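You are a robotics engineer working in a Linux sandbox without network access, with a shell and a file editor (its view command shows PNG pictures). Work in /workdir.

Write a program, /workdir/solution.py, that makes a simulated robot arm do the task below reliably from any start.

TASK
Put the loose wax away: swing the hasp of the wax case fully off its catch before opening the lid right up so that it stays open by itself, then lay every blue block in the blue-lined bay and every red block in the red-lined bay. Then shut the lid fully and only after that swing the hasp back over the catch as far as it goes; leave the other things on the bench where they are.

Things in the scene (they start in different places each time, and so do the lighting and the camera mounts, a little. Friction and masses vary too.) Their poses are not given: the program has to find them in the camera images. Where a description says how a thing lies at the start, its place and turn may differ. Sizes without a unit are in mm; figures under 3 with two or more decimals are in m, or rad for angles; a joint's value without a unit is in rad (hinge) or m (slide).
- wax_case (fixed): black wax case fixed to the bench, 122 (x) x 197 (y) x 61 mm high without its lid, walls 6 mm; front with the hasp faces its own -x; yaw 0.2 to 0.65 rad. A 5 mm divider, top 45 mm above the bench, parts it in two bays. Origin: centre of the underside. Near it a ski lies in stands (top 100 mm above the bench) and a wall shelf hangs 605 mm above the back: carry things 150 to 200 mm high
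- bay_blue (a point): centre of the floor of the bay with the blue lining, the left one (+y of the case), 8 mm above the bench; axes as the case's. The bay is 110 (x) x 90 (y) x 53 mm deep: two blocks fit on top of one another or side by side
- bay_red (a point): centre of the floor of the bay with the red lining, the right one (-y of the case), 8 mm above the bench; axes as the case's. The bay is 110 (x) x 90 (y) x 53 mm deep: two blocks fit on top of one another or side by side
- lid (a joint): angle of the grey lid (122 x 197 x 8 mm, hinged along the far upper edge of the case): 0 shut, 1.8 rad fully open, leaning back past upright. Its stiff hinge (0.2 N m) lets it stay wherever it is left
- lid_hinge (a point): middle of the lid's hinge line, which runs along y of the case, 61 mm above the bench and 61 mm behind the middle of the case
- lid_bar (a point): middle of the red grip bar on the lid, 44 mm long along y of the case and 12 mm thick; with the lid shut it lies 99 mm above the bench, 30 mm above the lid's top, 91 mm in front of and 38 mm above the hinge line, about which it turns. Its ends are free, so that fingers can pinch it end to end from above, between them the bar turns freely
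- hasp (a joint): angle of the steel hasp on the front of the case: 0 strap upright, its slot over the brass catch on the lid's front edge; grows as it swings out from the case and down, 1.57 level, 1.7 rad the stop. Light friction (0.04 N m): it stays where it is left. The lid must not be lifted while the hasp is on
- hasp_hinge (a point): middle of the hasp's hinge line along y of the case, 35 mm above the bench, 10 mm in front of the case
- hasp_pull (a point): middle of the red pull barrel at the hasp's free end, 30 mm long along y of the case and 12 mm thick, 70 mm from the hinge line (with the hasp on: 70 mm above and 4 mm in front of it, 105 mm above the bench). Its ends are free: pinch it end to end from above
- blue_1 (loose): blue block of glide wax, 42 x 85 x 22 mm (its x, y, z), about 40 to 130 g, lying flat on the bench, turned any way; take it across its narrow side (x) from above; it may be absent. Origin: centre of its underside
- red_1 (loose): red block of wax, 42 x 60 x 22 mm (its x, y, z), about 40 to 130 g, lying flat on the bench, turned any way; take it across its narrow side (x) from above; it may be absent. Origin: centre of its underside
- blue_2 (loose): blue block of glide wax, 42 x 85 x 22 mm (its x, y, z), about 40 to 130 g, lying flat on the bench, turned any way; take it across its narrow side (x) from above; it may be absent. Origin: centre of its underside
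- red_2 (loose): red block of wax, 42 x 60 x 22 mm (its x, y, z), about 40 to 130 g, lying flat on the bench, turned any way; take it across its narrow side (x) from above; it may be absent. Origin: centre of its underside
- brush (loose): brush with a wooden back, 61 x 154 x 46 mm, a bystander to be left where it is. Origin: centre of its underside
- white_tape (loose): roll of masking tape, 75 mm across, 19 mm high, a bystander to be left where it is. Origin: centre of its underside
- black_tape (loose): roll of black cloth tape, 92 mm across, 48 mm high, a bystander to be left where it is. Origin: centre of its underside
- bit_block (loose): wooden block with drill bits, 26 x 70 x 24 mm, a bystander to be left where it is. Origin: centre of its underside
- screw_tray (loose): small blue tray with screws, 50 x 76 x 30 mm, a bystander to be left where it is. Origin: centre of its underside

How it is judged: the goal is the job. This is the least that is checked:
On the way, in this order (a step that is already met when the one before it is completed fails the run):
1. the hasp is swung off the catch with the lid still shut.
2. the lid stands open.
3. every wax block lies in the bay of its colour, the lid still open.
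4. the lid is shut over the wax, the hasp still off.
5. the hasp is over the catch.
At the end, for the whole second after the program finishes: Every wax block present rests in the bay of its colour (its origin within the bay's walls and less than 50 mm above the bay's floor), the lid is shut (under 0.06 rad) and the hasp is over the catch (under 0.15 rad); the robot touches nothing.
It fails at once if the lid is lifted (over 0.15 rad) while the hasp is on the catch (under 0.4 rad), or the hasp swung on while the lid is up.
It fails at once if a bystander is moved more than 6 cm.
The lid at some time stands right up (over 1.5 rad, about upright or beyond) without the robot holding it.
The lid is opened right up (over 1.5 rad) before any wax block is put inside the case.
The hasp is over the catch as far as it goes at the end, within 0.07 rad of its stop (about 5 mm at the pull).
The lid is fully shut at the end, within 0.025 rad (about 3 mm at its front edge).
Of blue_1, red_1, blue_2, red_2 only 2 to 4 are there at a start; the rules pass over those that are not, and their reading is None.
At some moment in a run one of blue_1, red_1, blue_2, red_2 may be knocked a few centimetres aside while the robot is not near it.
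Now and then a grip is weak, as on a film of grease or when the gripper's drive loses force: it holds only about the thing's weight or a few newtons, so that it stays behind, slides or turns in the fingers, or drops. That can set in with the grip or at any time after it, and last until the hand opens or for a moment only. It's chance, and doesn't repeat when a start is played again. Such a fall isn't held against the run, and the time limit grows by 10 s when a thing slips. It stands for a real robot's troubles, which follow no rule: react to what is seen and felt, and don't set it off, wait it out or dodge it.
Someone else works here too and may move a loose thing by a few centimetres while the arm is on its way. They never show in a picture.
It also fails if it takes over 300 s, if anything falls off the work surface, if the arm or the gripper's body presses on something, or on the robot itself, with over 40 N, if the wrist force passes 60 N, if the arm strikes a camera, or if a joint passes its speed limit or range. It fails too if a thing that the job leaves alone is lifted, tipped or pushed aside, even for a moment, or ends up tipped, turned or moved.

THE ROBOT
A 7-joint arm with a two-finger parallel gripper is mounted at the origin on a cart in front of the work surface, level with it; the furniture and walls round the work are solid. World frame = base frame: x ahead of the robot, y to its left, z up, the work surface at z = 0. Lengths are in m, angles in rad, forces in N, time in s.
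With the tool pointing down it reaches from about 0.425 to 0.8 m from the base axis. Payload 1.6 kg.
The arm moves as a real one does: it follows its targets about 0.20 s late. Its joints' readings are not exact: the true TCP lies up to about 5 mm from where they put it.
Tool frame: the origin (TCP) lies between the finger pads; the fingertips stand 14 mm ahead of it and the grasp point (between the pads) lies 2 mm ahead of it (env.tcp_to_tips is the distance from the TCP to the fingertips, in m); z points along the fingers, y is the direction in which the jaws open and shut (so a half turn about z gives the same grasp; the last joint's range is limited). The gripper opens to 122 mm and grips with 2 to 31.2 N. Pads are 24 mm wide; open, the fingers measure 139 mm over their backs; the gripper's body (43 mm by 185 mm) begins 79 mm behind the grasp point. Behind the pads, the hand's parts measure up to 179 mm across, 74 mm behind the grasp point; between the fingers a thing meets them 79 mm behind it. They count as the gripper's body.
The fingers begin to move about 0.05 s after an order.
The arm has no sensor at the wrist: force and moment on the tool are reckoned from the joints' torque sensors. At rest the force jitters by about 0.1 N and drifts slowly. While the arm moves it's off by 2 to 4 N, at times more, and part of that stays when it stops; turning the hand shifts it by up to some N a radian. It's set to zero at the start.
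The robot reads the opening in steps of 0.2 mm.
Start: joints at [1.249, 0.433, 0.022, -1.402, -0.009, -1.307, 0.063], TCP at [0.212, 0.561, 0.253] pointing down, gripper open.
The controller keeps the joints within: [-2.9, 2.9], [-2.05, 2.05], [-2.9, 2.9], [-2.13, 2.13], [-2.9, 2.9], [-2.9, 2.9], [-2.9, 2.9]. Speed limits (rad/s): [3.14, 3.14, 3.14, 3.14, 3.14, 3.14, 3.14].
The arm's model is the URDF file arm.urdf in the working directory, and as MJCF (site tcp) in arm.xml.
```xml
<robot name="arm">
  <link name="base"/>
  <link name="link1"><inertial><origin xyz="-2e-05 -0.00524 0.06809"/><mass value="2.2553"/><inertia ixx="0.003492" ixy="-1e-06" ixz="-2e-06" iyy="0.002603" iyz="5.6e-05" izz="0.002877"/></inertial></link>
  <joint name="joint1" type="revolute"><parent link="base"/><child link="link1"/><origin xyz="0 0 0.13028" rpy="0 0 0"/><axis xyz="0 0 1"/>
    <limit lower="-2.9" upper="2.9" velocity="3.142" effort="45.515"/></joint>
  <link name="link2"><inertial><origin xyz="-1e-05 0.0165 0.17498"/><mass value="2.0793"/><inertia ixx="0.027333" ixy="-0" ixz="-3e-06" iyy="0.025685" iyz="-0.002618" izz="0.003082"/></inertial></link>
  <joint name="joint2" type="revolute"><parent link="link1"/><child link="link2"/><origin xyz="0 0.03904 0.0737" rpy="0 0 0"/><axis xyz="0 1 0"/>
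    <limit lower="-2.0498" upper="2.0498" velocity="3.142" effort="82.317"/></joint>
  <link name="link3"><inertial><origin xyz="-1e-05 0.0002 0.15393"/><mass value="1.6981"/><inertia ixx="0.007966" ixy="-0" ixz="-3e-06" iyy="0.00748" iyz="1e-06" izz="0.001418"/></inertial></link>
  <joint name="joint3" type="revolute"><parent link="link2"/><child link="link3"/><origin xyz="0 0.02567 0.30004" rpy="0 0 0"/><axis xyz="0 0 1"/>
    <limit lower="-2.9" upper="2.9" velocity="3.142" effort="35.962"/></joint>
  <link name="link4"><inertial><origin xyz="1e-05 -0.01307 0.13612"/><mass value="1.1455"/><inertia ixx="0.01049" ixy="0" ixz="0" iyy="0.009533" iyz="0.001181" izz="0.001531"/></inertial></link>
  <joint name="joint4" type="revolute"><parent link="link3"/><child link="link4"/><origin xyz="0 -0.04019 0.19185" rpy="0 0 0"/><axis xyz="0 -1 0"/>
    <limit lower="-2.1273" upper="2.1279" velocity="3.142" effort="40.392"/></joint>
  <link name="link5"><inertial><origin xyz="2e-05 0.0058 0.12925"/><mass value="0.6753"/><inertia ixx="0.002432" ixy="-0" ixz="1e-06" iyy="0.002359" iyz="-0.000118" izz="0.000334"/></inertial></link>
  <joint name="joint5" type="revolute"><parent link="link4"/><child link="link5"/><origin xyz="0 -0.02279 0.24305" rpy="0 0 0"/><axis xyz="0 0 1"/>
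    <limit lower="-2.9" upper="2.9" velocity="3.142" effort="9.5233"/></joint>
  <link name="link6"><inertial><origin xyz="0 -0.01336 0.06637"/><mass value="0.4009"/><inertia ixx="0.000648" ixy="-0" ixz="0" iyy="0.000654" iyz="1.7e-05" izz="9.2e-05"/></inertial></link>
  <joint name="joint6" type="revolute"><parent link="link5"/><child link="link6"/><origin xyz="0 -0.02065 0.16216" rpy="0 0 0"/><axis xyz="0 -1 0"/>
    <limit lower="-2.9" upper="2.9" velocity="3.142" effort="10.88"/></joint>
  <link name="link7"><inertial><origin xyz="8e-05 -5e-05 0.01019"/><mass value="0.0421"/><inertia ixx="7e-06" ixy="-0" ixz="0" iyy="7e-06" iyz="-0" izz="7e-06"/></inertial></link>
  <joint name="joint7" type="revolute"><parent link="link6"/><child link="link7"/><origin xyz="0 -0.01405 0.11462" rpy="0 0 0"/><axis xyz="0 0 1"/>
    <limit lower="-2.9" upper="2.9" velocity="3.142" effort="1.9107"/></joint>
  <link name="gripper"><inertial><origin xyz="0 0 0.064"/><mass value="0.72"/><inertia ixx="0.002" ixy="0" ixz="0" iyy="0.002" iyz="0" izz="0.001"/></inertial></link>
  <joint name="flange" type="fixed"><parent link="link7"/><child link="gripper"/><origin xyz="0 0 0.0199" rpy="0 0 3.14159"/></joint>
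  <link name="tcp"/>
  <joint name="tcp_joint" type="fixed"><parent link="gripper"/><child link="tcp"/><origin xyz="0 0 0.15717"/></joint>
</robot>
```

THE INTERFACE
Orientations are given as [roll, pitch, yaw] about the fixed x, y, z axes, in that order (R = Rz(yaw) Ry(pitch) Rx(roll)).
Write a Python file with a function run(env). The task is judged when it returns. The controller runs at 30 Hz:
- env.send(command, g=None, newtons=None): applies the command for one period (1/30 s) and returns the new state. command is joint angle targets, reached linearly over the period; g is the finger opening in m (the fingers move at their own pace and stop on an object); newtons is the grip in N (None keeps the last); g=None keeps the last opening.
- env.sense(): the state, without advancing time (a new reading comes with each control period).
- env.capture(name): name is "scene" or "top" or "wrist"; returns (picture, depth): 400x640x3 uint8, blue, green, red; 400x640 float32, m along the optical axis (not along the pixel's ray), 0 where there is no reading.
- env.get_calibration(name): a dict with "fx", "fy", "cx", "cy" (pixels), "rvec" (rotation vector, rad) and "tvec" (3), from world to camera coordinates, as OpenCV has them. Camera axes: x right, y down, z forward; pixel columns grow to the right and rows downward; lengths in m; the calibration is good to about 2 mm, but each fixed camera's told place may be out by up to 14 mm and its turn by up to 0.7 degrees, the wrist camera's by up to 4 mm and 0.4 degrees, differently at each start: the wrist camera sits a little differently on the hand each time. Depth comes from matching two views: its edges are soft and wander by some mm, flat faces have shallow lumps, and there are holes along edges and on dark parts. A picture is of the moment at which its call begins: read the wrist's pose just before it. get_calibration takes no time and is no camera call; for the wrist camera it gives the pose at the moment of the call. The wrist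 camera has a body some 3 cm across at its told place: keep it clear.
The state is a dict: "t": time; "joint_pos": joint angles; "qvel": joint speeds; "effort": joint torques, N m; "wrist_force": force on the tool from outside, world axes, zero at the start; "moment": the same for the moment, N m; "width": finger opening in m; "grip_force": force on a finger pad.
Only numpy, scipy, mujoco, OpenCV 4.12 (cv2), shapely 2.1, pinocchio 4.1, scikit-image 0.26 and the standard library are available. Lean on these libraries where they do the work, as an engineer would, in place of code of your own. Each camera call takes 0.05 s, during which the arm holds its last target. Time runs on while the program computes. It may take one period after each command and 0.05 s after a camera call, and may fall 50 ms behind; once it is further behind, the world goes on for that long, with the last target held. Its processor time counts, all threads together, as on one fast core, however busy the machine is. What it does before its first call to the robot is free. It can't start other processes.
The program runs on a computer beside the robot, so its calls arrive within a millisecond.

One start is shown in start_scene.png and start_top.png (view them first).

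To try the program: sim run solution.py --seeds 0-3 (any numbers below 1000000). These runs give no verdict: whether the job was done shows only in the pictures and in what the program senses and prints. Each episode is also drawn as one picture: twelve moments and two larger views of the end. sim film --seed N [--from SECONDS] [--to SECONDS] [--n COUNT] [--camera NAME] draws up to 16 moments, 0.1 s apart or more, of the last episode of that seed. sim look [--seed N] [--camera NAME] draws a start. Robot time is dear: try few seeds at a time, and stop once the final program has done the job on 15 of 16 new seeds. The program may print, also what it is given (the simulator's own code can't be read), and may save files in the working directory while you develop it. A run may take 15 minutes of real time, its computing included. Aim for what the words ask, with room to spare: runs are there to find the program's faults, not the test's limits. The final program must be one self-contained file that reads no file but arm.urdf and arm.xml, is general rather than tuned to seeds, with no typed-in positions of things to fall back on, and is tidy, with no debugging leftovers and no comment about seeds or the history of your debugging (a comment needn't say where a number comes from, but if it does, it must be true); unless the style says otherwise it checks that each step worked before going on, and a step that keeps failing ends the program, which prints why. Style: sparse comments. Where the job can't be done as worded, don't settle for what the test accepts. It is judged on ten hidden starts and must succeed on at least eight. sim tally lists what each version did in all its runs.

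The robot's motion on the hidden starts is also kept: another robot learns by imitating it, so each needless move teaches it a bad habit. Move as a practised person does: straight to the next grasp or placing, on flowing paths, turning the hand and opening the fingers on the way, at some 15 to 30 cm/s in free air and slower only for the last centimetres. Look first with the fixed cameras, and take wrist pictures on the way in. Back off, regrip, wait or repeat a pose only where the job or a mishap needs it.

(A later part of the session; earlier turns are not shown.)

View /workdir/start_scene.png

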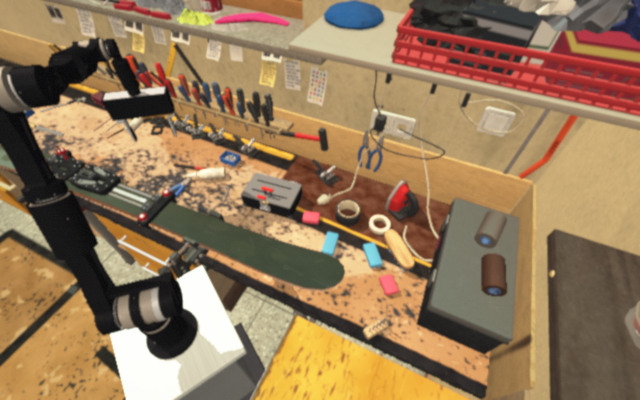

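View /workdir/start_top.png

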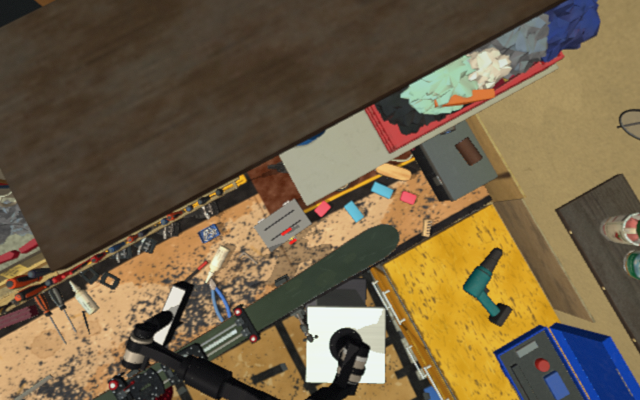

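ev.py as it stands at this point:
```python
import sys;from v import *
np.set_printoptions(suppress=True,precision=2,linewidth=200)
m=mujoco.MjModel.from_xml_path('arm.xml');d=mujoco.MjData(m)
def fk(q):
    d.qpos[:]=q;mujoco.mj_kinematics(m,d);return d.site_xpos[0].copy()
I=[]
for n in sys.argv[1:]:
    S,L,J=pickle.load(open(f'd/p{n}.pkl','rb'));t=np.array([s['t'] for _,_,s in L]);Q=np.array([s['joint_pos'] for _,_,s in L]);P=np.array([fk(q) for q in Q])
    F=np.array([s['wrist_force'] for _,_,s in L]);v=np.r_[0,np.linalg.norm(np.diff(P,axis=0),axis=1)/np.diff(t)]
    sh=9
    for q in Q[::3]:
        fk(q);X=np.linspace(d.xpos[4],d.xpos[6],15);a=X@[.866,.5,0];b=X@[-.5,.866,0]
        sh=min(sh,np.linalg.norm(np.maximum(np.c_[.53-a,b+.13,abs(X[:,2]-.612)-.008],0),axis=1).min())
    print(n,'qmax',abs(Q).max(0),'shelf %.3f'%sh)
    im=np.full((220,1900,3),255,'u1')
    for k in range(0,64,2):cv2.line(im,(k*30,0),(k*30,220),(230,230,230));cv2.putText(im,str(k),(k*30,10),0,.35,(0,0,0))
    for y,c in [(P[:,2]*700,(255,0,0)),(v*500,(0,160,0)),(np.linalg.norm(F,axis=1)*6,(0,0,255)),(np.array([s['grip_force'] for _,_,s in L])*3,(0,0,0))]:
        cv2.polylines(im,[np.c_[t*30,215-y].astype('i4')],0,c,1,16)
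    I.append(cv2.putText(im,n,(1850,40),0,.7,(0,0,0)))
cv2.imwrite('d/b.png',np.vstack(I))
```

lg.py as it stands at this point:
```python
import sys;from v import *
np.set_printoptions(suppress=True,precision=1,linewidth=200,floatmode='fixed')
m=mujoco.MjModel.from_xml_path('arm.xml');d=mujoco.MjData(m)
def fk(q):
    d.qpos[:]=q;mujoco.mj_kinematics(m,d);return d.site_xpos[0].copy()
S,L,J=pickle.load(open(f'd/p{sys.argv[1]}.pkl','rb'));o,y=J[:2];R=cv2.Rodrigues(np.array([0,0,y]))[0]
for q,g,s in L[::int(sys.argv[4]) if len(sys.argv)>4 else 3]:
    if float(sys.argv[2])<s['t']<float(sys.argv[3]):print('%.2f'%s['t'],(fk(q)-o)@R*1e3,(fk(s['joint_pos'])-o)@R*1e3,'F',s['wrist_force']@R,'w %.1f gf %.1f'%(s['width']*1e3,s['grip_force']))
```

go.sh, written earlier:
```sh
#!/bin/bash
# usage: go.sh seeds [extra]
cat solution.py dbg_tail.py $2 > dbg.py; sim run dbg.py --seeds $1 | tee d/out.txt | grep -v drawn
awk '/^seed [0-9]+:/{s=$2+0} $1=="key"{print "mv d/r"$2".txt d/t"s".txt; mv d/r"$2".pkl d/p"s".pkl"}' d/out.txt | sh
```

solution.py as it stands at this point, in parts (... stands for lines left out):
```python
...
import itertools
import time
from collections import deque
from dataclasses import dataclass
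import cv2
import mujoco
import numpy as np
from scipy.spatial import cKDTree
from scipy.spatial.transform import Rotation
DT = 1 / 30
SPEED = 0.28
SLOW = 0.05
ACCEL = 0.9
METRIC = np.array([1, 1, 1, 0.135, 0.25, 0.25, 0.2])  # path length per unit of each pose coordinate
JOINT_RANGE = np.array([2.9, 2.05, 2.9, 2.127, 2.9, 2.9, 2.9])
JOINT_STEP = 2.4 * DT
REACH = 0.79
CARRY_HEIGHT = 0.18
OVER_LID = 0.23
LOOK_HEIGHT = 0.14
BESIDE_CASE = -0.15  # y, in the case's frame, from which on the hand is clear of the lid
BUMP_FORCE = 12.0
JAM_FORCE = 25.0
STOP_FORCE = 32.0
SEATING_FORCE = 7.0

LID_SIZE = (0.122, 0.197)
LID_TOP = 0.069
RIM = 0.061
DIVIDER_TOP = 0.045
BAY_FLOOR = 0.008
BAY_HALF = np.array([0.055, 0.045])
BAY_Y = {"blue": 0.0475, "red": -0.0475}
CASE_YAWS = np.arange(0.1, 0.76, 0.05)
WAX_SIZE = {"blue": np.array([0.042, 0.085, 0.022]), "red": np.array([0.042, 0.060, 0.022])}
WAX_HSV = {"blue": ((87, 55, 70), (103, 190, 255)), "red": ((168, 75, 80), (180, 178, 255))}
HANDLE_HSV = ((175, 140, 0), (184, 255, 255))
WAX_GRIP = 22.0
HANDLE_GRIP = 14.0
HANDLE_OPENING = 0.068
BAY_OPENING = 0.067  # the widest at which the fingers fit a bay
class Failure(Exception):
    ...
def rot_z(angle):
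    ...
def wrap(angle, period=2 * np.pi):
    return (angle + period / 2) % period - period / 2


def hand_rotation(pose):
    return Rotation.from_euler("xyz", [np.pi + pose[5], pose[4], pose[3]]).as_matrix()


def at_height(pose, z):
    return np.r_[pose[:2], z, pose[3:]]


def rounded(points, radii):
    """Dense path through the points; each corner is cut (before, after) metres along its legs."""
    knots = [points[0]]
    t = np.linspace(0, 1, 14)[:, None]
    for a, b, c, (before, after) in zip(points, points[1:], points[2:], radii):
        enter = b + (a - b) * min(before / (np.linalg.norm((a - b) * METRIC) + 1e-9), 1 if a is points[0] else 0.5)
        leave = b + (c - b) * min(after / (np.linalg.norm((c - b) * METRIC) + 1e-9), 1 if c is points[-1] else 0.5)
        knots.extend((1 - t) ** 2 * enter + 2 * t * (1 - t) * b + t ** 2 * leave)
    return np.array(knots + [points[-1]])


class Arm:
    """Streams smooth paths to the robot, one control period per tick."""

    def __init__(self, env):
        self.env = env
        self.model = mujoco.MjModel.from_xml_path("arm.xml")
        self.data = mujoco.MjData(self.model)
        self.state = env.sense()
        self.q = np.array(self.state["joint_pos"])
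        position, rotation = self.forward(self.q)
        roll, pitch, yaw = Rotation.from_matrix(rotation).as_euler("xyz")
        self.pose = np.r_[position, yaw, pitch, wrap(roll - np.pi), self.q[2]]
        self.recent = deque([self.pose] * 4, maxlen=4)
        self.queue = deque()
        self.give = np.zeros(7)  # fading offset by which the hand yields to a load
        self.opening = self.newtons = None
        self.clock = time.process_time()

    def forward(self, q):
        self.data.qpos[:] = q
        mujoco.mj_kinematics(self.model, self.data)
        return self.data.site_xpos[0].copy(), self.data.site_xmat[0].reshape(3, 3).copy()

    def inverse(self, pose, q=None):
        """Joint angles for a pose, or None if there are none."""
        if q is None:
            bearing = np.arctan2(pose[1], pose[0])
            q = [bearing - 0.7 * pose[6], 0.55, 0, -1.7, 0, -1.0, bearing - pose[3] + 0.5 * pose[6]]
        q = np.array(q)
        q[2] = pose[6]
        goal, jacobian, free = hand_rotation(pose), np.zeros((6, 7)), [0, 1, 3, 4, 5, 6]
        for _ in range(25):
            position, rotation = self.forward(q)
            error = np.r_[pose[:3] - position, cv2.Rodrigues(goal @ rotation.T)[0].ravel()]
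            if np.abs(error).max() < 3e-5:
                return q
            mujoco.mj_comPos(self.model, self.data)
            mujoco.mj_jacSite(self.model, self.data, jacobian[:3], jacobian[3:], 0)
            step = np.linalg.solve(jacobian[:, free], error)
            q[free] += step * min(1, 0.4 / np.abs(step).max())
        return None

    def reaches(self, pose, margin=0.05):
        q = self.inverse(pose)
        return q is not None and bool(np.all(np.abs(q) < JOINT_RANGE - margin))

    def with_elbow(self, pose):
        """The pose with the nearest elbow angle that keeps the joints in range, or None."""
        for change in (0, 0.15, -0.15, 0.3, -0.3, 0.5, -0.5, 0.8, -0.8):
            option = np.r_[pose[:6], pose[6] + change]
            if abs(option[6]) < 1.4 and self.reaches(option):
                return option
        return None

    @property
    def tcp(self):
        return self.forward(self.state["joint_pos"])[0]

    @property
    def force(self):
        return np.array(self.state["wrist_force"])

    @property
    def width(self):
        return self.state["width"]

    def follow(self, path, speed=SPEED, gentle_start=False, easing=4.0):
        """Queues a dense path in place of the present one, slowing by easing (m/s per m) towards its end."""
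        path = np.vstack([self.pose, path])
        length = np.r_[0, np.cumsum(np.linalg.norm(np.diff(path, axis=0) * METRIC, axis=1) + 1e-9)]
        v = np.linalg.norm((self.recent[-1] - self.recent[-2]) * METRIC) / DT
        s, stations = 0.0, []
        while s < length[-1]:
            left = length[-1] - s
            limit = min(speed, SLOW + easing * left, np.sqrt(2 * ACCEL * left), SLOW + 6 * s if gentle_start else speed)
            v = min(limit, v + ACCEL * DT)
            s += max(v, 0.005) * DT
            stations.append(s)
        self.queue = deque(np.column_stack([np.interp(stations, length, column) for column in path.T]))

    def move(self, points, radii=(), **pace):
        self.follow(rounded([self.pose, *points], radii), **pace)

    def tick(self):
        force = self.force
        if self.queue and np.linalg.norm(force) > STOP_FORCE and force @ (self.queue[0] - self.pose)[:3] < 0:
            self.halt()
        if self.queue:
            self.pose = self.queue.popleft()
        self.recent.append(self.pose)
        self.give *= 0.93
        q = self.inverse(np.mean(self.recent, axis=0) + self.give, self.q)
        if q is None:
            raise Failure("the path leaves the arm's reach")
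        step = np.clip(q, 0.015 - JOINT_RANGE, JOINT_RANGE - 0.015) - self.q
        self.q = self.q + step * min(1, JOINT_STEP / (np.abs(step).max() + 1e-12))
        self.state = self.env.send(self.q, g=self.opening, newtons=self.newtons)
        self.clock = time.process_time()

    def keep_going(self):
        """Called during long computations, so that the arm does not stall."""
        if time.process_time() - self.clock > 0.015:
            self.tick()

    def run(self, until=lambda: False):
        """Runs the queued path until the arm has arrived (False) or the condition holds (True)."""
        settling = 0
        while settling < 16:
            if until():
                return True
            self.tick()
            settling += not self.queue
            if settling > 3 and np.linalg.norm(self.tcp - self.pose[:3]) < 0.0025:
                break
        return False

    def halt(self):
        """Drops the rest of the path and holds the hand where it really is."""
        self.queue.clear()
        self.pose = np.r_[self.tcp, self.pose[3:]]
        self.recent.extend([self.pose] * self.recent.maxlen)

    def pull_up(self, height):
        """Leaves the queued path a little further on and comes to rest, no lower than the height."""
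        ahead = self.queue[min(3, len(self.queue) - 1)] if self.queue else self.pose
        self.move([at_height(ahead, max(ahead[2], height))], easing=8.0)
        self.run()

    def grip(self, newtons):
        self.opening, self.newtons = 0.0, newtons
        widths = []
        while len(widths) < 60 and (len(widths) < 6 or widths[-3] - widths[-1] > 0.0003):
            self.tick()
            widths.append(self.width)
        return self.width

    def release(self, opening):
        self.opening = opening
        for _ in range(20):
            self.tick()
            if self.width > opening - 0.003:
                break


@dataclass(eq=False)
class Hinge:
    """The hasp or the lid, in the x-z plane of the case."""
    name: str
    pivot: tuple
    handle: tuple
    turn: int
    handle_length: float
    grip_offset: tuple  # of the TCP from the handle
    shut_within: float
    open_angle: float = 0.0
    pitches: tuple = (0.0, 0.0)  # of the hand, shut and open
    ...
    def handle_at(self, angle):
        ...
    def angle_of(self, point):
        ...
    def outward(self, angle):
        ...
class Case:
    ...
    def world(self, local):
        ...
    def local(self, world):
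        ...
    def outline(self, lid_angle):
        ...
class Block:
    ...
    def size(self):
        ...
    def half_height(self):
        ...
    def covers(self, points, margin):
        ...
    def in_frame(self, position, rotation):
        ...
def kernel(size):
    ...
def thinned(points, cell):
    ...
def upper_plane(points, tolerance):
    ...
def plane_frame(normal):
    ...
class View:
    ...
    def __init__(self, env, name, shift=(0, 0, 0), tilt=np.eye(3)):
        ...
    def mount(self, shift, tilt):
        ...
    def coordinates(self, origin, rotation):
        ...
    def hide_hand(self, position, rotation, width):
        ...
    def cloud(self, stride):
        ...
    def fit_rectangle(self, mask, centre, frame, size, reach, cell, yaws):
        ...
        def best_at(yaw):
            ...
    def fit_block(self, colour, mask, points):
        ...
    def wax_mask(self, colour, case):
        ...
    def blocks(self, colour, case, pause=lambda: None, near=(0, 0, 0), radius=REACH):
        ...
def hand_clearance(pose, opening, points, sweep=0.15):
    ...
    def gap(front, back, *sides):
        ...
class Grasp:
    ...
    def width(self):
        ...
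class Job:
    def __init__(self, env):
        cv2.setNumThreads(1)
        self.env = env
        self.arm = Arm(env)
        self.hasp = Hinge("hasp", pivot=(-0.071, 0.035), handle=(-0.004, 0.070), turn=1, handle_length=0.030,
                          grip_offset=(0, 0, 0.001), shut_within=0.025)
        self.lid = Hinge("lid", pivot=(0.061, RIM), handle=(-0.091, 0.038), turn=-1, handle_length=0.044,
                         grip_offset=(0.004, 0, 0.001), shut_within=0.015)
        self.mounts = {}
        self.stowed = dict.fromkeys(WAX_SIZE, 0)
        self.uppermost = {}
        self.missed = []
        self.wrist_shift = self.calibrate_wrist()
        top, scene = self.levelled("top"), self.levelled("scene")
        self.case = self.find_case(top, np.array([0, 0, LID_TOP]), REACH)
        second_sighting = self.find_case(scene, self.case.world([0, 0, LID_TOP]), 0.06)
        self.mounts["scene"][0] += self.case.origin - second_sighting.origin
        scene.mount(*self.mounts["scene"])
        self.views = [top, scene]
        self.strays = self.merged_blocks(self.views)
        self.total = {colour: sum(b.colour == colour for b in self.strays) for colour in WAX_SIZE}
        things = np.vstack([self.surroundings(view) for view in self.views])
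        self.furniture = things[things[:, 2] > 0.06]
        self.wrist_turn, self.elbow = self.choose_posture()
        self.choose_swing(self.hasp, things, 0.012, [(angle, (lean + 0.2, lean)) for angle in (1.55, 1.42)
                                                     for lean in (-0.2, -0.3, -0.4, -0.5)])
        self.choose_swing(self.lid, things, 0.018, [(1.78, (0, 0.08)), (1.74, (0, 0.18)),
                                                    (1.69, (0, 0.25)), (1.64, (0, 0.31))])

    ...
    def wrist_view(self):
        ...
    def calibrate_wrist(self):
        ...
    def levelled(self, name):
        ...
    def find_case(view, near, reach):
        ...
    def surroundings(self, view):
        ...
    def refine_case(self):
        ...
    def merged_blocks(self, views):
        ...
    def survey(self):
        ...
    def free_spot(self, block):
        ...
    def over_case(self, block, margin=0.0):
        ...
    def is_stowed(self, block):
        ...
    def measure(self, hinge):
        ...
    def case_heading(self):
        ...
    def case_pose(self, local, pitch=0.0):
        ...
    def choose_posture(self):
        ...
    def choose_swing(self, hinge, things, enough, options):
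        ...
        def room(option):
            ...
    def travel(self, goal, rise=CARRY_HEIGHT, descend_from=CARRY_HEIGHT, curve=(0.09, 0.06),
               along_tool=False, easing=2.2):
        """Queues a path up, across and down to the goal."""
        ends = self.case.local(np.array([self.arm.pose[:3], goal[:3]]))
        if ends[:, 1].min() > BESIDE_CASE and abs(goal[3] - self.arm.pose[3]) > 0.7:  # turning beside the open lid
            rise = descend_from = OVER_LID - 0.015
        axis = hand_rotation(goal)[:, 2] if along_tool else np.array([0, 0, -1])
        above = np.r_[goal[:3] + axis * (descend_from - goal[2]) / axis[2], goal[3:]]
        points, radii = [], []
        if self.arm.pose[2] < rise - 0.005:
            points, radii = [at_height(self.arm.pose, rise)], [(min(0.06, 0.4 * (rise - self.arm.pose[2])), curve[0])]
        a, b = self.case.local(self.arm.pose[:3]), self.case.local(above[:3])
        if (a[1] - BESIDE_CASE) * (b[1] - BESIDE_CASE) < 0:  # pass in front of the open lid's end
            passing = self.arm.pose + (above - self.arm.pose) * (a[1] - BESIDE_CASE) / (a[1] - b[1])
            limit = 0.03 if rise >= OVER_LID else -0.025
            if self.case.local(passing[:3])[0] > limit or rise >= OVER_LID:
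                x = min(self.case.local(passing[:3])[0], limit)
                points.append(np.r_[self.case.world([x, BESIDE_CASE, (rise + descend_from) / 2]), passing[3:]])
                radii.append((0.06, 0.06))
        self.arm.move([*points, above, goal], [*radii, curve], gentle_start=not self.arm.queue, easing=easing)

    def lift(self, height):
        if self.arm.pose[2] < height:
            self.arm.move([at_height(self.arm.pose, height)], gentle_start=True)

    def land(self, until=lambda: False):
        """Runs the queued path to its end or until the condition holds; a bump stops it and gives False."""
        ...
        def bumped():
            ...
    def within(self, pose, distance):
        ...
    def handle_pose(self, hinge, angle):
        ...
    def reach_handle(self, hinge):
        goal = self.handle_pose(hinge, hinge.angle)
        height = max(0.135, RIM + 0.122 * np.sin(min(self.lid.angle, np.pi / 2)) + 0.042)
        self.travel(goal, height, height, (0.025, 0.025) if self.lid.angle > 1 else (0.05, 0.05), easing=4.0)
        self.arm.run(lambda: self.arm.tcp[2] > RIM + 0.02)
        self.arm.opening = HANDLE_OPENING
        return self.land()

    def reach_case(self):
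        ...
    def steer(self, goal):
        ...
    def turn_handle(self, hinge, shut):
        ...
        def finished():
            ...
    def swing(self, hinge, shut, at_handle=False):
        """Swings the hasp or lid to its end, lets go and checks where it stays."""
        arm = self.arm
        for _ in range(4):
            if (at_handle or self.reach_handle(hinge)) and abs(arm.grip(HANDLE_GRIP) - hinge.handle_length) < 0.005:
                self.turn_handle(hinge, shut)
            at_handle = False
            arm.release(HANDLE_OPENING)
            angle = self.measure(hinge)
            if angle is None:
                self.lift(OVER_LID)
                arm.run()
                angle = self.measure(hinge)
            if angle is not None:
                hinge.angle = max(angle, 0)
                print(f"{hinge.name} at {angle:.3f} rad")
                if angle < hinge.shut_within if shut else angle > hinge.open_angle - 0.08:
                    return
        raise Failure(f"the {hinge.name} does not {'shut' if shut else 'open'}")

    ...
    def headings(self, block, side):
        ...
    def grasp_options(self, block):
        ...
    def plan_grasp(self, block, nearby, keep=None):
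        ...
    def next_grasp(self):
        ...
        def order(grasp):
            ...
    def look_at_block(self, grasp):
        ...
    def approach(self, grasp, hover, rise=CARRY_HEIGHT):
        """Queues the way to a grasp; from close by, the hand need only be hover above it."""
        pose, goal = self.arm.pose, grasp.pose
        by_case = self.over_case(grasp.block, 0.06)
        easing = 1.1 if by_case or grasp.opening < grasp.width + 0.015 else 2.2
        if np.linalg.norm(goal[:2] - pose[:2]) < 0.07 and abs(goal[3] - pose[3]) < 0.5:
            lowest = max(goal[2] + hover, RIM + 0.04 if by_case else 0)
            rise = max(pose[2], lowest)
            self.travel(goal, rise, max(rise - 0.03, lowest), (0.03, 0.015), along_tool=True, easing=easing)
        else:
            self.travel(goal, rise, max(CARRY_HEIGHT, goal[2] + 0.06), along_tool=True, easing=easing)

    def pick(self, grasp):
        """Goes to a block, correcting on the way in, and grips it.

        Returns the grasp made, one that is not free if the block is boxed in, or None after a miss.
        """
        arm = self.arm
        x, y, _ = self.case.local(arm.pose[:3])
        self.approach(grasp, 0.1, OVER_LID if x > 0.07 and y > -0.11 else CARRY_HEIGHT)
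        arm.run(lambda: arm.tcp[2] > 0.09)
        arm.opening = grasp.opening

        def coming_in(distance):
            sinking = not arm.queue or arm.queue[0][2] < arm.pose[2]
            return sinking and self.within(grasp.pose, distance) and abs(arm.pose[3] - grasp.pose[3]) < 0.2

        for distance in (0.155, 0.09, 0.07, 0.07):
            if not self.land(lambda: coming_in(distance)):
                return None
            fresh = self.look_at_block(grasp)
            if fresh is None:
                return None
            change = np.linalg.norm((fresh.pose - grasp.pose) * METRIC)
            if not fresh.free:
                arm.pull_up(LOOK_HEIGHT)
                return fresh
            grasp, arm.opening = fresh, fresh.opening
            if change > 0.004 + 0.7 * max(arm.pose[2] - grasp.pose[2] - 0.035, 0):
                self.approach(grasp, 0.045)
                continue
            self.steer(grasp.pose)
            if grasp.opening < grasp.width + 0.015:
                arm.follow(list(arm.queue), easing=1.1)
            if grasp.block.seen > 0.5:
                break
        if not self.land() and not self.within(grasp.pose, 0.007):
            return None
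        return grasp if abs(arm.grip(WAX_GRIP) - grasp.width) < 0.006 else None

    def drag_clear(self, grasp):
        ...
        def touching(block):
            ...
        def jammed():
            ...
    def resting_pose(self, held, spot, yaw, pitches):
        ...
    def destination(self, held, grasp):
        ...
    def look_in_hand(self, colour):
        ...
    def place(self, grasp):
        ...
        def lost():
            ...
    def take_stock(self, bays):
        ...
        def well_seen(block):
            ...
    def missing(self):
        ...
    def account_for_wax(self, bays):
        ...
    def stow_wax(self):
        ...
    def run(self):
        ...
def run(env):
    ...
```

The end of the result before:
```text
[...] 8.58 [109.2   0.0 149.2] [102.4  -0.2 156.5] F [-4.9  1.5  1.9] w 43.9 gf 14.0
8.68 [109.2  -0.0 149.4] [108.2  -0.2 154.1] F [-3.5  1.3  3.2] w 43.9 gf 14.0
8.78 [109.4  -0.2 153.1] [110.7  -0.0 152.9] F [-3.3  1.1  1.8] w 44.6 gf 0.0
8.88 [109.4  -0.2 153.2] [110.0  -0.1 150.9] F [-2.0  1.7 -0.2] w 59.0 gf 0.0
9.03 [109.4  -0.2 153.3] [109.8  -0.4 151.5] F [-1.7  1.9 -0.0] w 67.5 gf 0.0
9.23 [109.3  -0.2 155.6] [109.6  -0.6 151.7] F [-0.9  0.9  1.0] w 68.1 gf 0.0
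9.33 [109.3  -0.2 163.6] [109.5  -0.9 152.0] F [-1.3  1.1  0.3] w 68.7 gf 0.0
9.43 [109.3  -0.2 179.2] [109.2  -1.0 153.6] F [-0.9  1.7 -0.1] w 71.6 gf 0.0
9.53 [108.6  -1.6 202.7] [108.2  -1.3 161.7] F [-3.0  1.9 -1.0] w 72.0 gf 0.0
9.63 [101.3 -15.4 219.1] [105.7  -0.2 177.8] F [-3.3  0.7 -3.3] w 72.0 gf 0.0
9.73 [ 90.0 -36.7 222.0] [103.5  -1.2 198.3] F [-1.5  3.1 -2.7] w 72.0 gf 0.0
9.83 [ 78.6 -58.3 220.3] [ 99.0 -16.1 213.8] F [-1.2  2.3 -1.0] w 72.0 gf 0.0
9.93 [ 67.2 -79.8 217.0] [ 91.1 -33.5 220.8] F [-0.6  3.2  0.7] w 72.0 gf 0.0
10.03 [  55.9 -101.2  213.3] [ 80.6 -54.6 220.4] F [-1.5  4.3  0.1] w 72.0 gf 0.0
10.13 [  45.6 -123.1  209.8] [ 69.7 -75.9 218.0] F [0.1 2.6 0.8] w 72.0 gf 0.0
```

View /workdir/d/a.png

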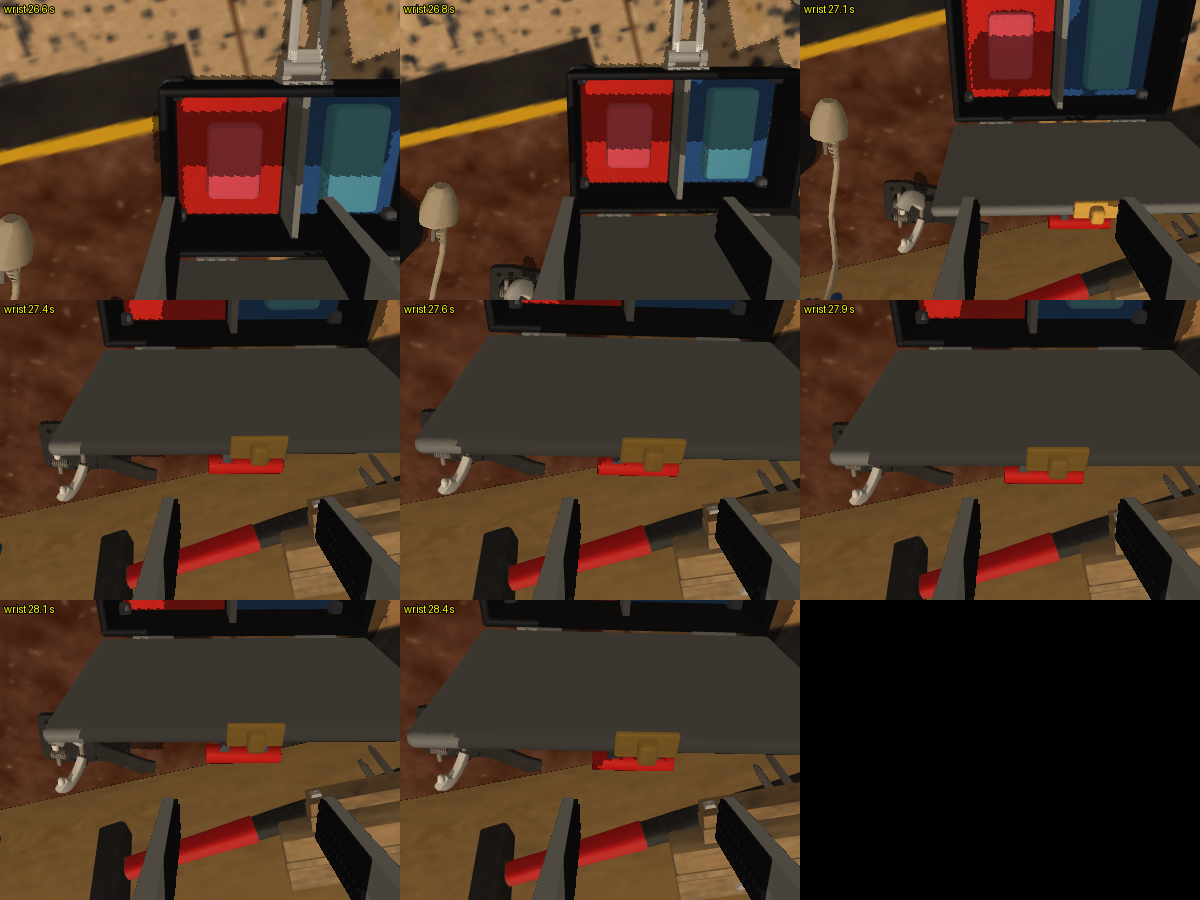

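```bash
cd /workdir; cat > o5.py <<'E'
exec(open('off.py').read())
A=[];C={}
for f in glob.glob('d/p*.pkl'):
    try:S,L,J=pickle.load(open(f,'rb'))
    except Exception: continue
    F=J[4];C[f[3:-4]]=(J[0],J[1],F[(F[:,2]>.195)]);A.append(F[(F[:,2]>.195)])
A=np.vstack(A);A=A[(A[:,0]>.45)&(A[:,0]<.75)&(A[:,1]>.35)&(A[:,1]<.65)&(A[:,2]<.4)]
d=cKDTree(A).query(A,k=[8])[0][:,0];G=A[d<.005];pickle.dump((G,C),open('d/rack.pkl','wb'))
im=np.zeros((900,1800,3),'u1')
for P,r in((A,0),(G,1)):
  for p in P[np.argsort(P[:,2])]:
    c=cv2.applyColorMap(np.uint8([[np.clip((p[2]-.19)/.12*255,0,255)]]),cv2.COLORMAP_TURBO)[0,0].tolist()
    cv2.circle(im,(int((.65-p[1])*3000),int((.75-p[0])*3000)),r,c,-1)
    if p[1]<.5:cv2.circle(im,(900+int((p@[.866,.5,0]-.6)*3000),int((.45-p[2])*3000)),r,c,-1)
for k,(o,y,F) in sorted(C.items(),key=lambda i:int(i[0])):
    c=Case(o,y);h=Hinge('lid',(.061,RIM),(-.091,.038),-1,.044,(.004,0,.001),0);out=[]
    for a,p in [(1.78,.08),(1.64,.31),(1.64,.44),(1.6,.48)]:
        ps=[np.r_[c.world(h.handle_at(a)+h.grip_offset+[0,0,z]),y+np.pi,p,0,0] for z in (0,.02,.04,.06,.08)]
        out+=['%5.0f/%3.0f'%tuple(1e3*min(min(hand_clearance(q,.068,X,0)) for q in ps) for X in (G,F))]
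    print(k,o,'%.2f'%y,*out);q=c.world([.106,.093,0]);cv2.putText(im,'.'+k,(int((.65-q[1])*3000),int((.75-q[0])*3000)),0,.5,(255,255,255))
cv2.imwrite('d/a.png',im)
E
python o5.py
```

View /workdir/d/a.png

```text
0 [0.485 0.31  0.001] 0.21    27/ 30    27/ 30    27/ 32    28/ 35
1 [ 0.458  0.294 -0.   ] 0.62    55/ 60    72/ 77    72/ 74    72/ 73
2 [ 0.466  0.284 -0.001] 0.24    44/ 47    44/ 47    46/ 47    48/ 50
3 [0.452 0.259 0.   ] 0.46    63/ 63    79/ 76    80/ 80    82/ 82
4 [ 0.489  0.331 -0.001] 0.24     4/ 13     8/ 16    15/ 20    19/ 25
5 [ 0.529  0.309 -0.001] 0.32    26/ 35    26/ 36    26/ 36    26/ 36
6 [ 0.502  0.34  -0.   ] 0.36   -15/-13     6/ 10    12/ 16    16/ 20
7 [0.476 0.303 0.001] 0.30    18/ 24    30/ 32    36/ 39    40/ 43
8 [ 0.485  0.372 -0.001] 0.55   -11/ -7    13/ 17    11/ 17    12/ 19
9 [ 0.53   0.331 -0.001] 0.55   -19/-19     3/  5     8/ 12    12/ 17
10 [ 0.493  0.343 -0.   ] 0.26   -10/-12     6/  6    11/ 13    16/ 17
11 [ 0.525  0.312 -0.001] 0.21    34/ 32    34/ 39    34/ 39    34/ 39
14 [0.507 0.305 0.   ] 0.59     7/  8    29/ 29    33/ 33    37/ 37
15 [0.502 0.336 0.   ] 0.21     5/ 10     5/ 11     7/ 14    10/ 15
17 [ 0.461  0.264 -0.001] 0.36    44/ 46    57/ 62    62/ 66    65/ 71
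18 [ 0.5    0.35  -0.001] 0.23   -11/ -7    -4/  3     5/ 10     9/ 15
19 [ 0.491  0.349 -0.001] 0.22   -11/ -5     4/  6     9/ 13    14/ 18
21 [ 0.477  0.363 -0.001] 0.23   -14/ -9    11/ 15    18/ 21    22/ 26
23 [0.471 0.308 0.001] 0.25    21/ 24    27/ 30    33/ 37    37/ 41
24 [ 0.526  0.296 -0.001] 0.43    25/ 29    25/ 29    25/ 29    25/ 29
28 [ 0.481  0.36  -0.002] 0.21   -19/-14     7/  9    14/ 13    18/ 17
30 [ 0.47   0.32  -0.001] 0.46    20/ 20    40/ 39    40/ 41    41/ 41
31 [ 0.536  0.31  -0.   ] 0.41    20/ 23    20/ 25    20/ 25    20/ 25
32 [ 0.511  0.307 -0.   ] 0.34    21/ 23    21/ 23    21/ 23    22/ 23
33 [ 0.451  0.274 -0.   ] 0.30    42/ 44    56/ 64    60/ 66    64/ 70
34 [ 0.486  0.308 -0.002] 0.49    15/ 20    35/ 39    39/ 42    44/ 48
35 [ 0.518  0.315 -0.001] 0.63    -3/  4    19/ 25    24/ 30    29/ 34
104 [ 0.501  0.351 -0.001] 0.25   -15/ -6    -4/  4     5/ 10     9/ 15
```

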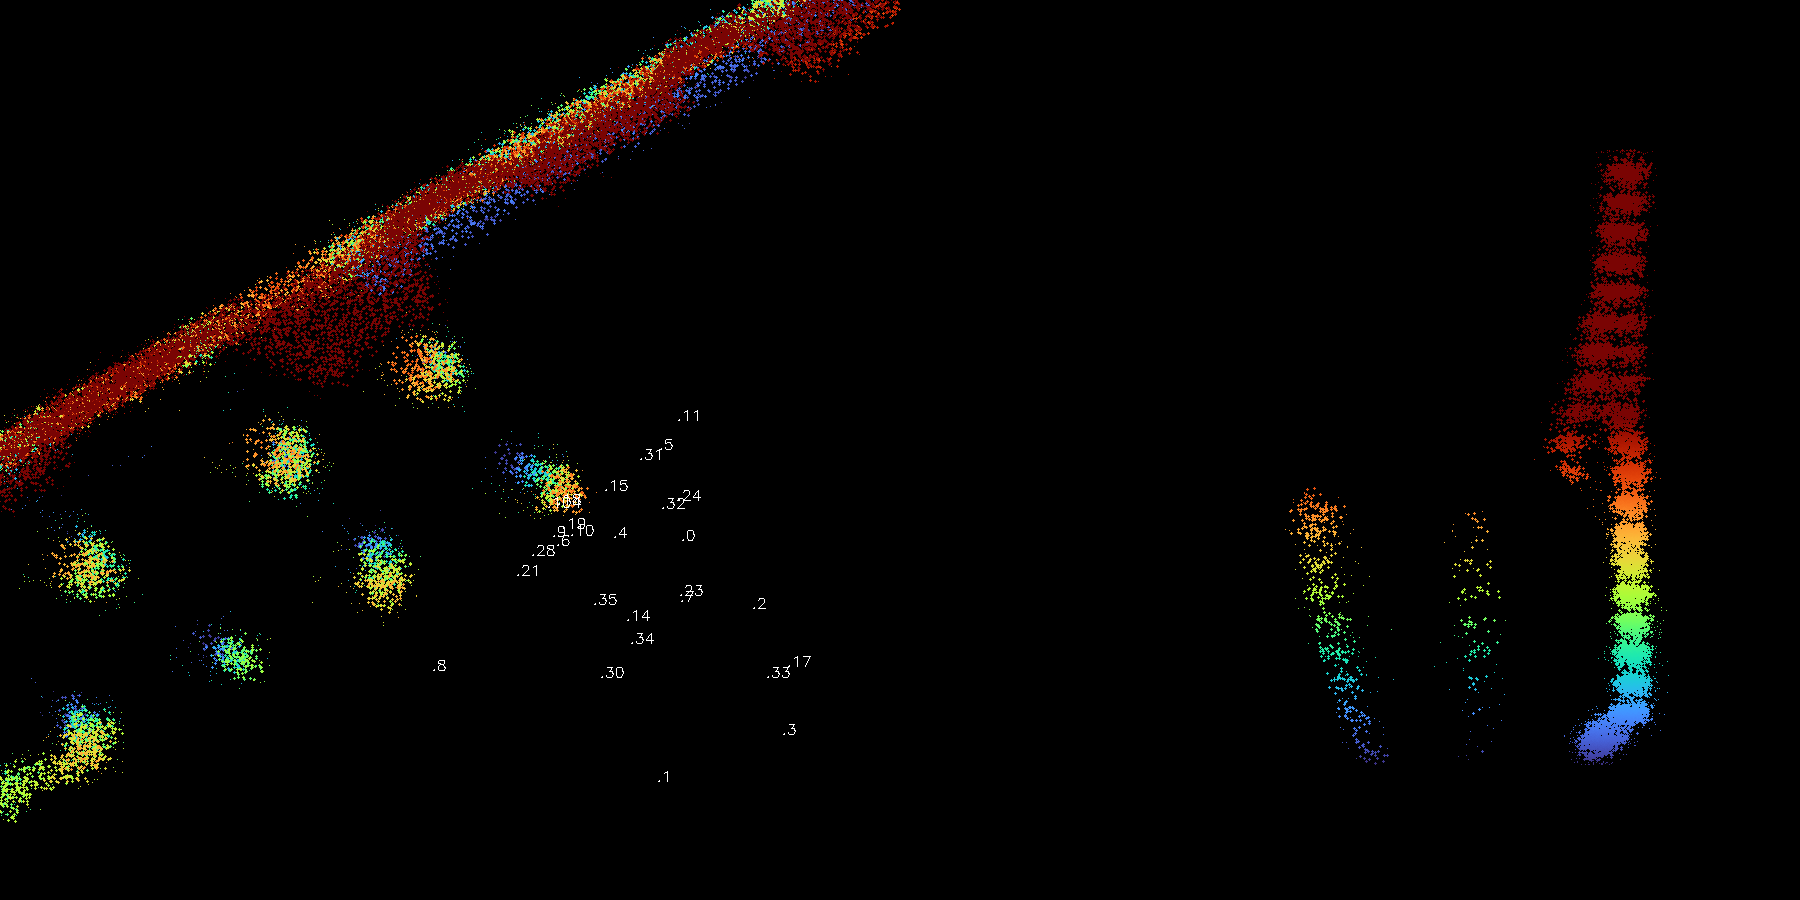

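```bash
cd /workdir; python - <<'E'
exec(open('ed.py').read())
R('''def at_height(pose, z):
    return np.r_[pose[:2], z, pose[3:]]
''','''def at_height(pose, z, slant=0.0):
    """The pose moved to a height: straight up for a slant of 0, along the tool axis for 1."""
    axis = hand_rotation(pose)[:, 2]
    return np.r_[pose[:2] + slant * axis[:2] * (z - pose[2]) / axis[2], z, pose[3:]]
''')
R('''        axis = hand_rotation(goal)[:, 2] if along_tool else np.array([0, 0, -1])
        above = np.r_[goal[:3] + axis * (descend_from - goal[2]) / axis[2], goal[3:]]
''','''        above = at_height(goal, descend_from, slant)
''')
R("along_tool=False","slant=0.0");s=s.replace("along_tool=True","slant=1.0")
R("points, radii = [at_height(self.arm.pose, rise)]","points, radii = [self.raised(rise)]")
R("self.arm.move([at_height(self.arm.pose, height)], gentle_start=True)","self.arm.move([self.raised(height)], gentle_start=True)")
R("    def lift(self",'''    def behind_lid(self):
        x, y, _ = self.case.local(self.arm.pose[:3])
        return x > 0.07 and y > -0.11

    def raised(self, height):
        return at_height(self.arm.pose, height, LID_SLANT if self.behind_lid() else 0.0)

    def lift(self''')
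R('''        x, y, _ = self.case.local(arm.pose[:3])
        self.approach(grasp, 0.1, OVER_LID if x > 0.07 and y > -0.11 else''','''        self.approach(grasp, 0.1, OVER_LID if self.behind_lid() else''')
R("LOOK_HEIGHT = 0.14\n","LID_SLANT = 0.5  # of the way to and from the open lid's bar, to keep off the wall behind it\nLOOK_HEIGHT = 0.14\n")
R("        self.travel(goal, height, height, (0.025, 0.025) if self.lid.angle > 1 else (0.05, 0.05), easing=4.0)","""        if self.lid.angle > 1:
            self.travel(goal, height, height, (0.025, 0.025), LID_SLANT, easing=3.0)
        else:
            self.travel(goal, height, height, (0.05, 0.05), easing=4.0)""")
R('''[(1.78, (0, 0.08)), (1.74, (0, 0.18)),
                                                    (1.69, (0, 0.25)), (1.64, (0, 0.31))]''','''[(1.78, (0, 0.1)), (1.74, (0, 0.24)), (1.69, (0, 0.33)),
                                                    (1.64, (0, 0.41)), (1.60, (0, 0.46))]''')
R("angle > hinge.open_angle - 0.08","angle > min(hinge.open_angle - 0.06, 1.57) - 0.06 * (hinge is self.hasp)")
R("                if angle < hinge.shut_within if shut else angle > min(hinge.open_angle - 0.06, 1.57) - 0.06 * (hinge is self.hasp):","                if (angle < hinge.shut_within) if shut else (angle > hinge.open_beyond):")
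R("    shut_within: float\n","    shut_within: float\n    open_beyond: float\n")
R("shut_within=0.025)","shut_within=0.025, open_beyond=1.32)");R("shut_within=0.015)","shut_within=0.015, open_beyond=1.56)")
R('''            if (at_handle or self.reach_handle(hinge)) and abs(arm.grip(HANDLE_GRIP) - hinge.handle_length) < 0.005:
''','''            if not (at_handle or self.reach_handle(hinge)):
                print(f"bumped on the way to the {hinge.name}")
                hinge.pitches = (hinge.pitches[0], hinge.pitches[1] - 0.06 * hinge.turn)
            elif abs(arm.grip(HANDLE_GRIP) - hinge.handle_length) < 0.005:
''')
W()
E
./go.sh 104,18,28,9; python ev.py 104 18 28 9;  python lg.py 104 8.5 10 3
```

View /workdir/d/b.png

```text
seed 104: ran (37.1 s, 0.07 s of it while the program computed)
  peaks (forces smoothed over 0.04 s; joint_speed as a share of its limit): {'wrist_N': 16.23, 'joint_speed': 0.58}
  printed:
    hasp at 1.523 rad
    lid at 1.618 rad
    in the case: 1 blue, 1 red
    lid at 0.001 rad
    hasp at -0.033 rad
    DONE
    key 149329
seed 18: ran (36.93 s, 0.07 s of it while the program computed)
  peaks (forces smoothed over 0.04 s; joint_speed as a share of its limit): {'wrist_N': 15.33, 'joint_speed': 0.58}; upsets: ['blue_2 knocked at 8.6 s', 'blue_2 was moved 35 mm at 19.5 s']
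  printed:
    hasp at 1.516 rad
    lid at 1.612 rad
    in the case: 1 blue, 1 red
    lid at 0.006 rad
    hasp at -0.026 rad
    DONE
    key 157158
seed 28: ran (36.61 s, 0.07 s of it while the program computed)
  peaks (forces smoothed over 0.04 s; joint_speed as a share of its limit): {'wrist_N': 17.38, 'joint_speed': 0.6}
  printed:
    hasp at 1.504 rad
    lid at 1.624 rad
    in the case: 0 blue, 2 red
    lid at 0.010 rad
    hasp at -0.037 rad
    DONE
    key 133436
seed 9: ran (52.54 s, 0.06 s of it while the program computed)
  peaks (forces smoothed over 0.04 s; joint_speed as a share of its limit): {'wrist_N': 17.9, 'joint_speed': 0.5}; upsets: ['blue_1 was moved 22 mm at 12.3 s', 'red_2 knocked at 43.4 s']
  printed:
    hasp at 1.528 rad
    lid at 1.619 rad
    in the case: 2 blue, 2 red
    lid at 0.001 rad
    hasp at -0.034 rad
    DONE
    key 148410
4 run
104 qmax [1.25 0.73 0.03 1.84 0.35 1.31 2.8 ] shelf 0.095
18 qmax [1.25 0.7  0.03 1.85 0.36 1.31 2.78] shelf 0.103
28 qmax [1.25 0.71 0.29 1.87 0.4  1.31 2.84] shelf 0.101
9 qmax [1.25 0.73 0.8  2.06 0.77 1.31 2.82] shelf 0.111
8.55 [ 96.8   0.0 155.5] [ 70.3  -0.4 162.1] F [-5.3 -0.9 -0.3] w 43.9 gf 14.0
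8.65 [103.0   0.0 152.7] [ 82.9  -0.4 161.4] F [-5.4  0.8 -1.1] w 43.9 gf 14.0
8.75 [105.1   0.0 151.3] [ 92.9  -0.3 159.6] F [-6.2 -0.1  0.2] w 43.9 gf 14.0
8.85 [105.1   0.0 151.0] [100.0  -0.3 157.7] F [-6.5  0.8 -1.6] w 43.9 gf 14.0
8.95 [105.0   0.0 150.7] [104.1  -0.3 156.3] F [-5.5  0.9  0.8] w 43.9 gf 14.0
9.05 [105.1  -0.2 154.6] [106.3  -0.3 155.5] F [-4.5  0.7  3.0] w 43.9 gf 14.0
9.15 [105.3  -0.2 154.8] [107.3   0.0 154.8] F [-2.2  1.3  1.1] w 53.2 gf 0.0
9.25 [105.4  -0.2 155.0] [106.7  -0.7 154.7] F [-0.2  0.9  1.7] w 65.8 gf 0.0
9.50 [105.2  -0.2 156.1] [105.0  -1.6 153.6] F [-1.5  1.3  0.4] w 68.1 gf 0.0
9.60 [103.8  -0.2 161.8] [104.7  -1.8 153.5] F [-2.3  1.4  0.2] w 68.1 gf 0.0
9.70 [100.8  -0.2 174.3] [103.5  -2.0 153.2] F [-1.0  1.5  0.1] w 71.1 gf 0.0
9.80 [ 95.7  -0.3 195.2] [101.3  -2.3 157.7] F [-0.6  1.5 -1.3] w 71.8 gf 0.0
9.90 [ 87.1  -8.7 215.7] [ 98.9  -1.9 173.9] F [-1.1  0.9 -1.6] w 72.0 gf 0.0
```

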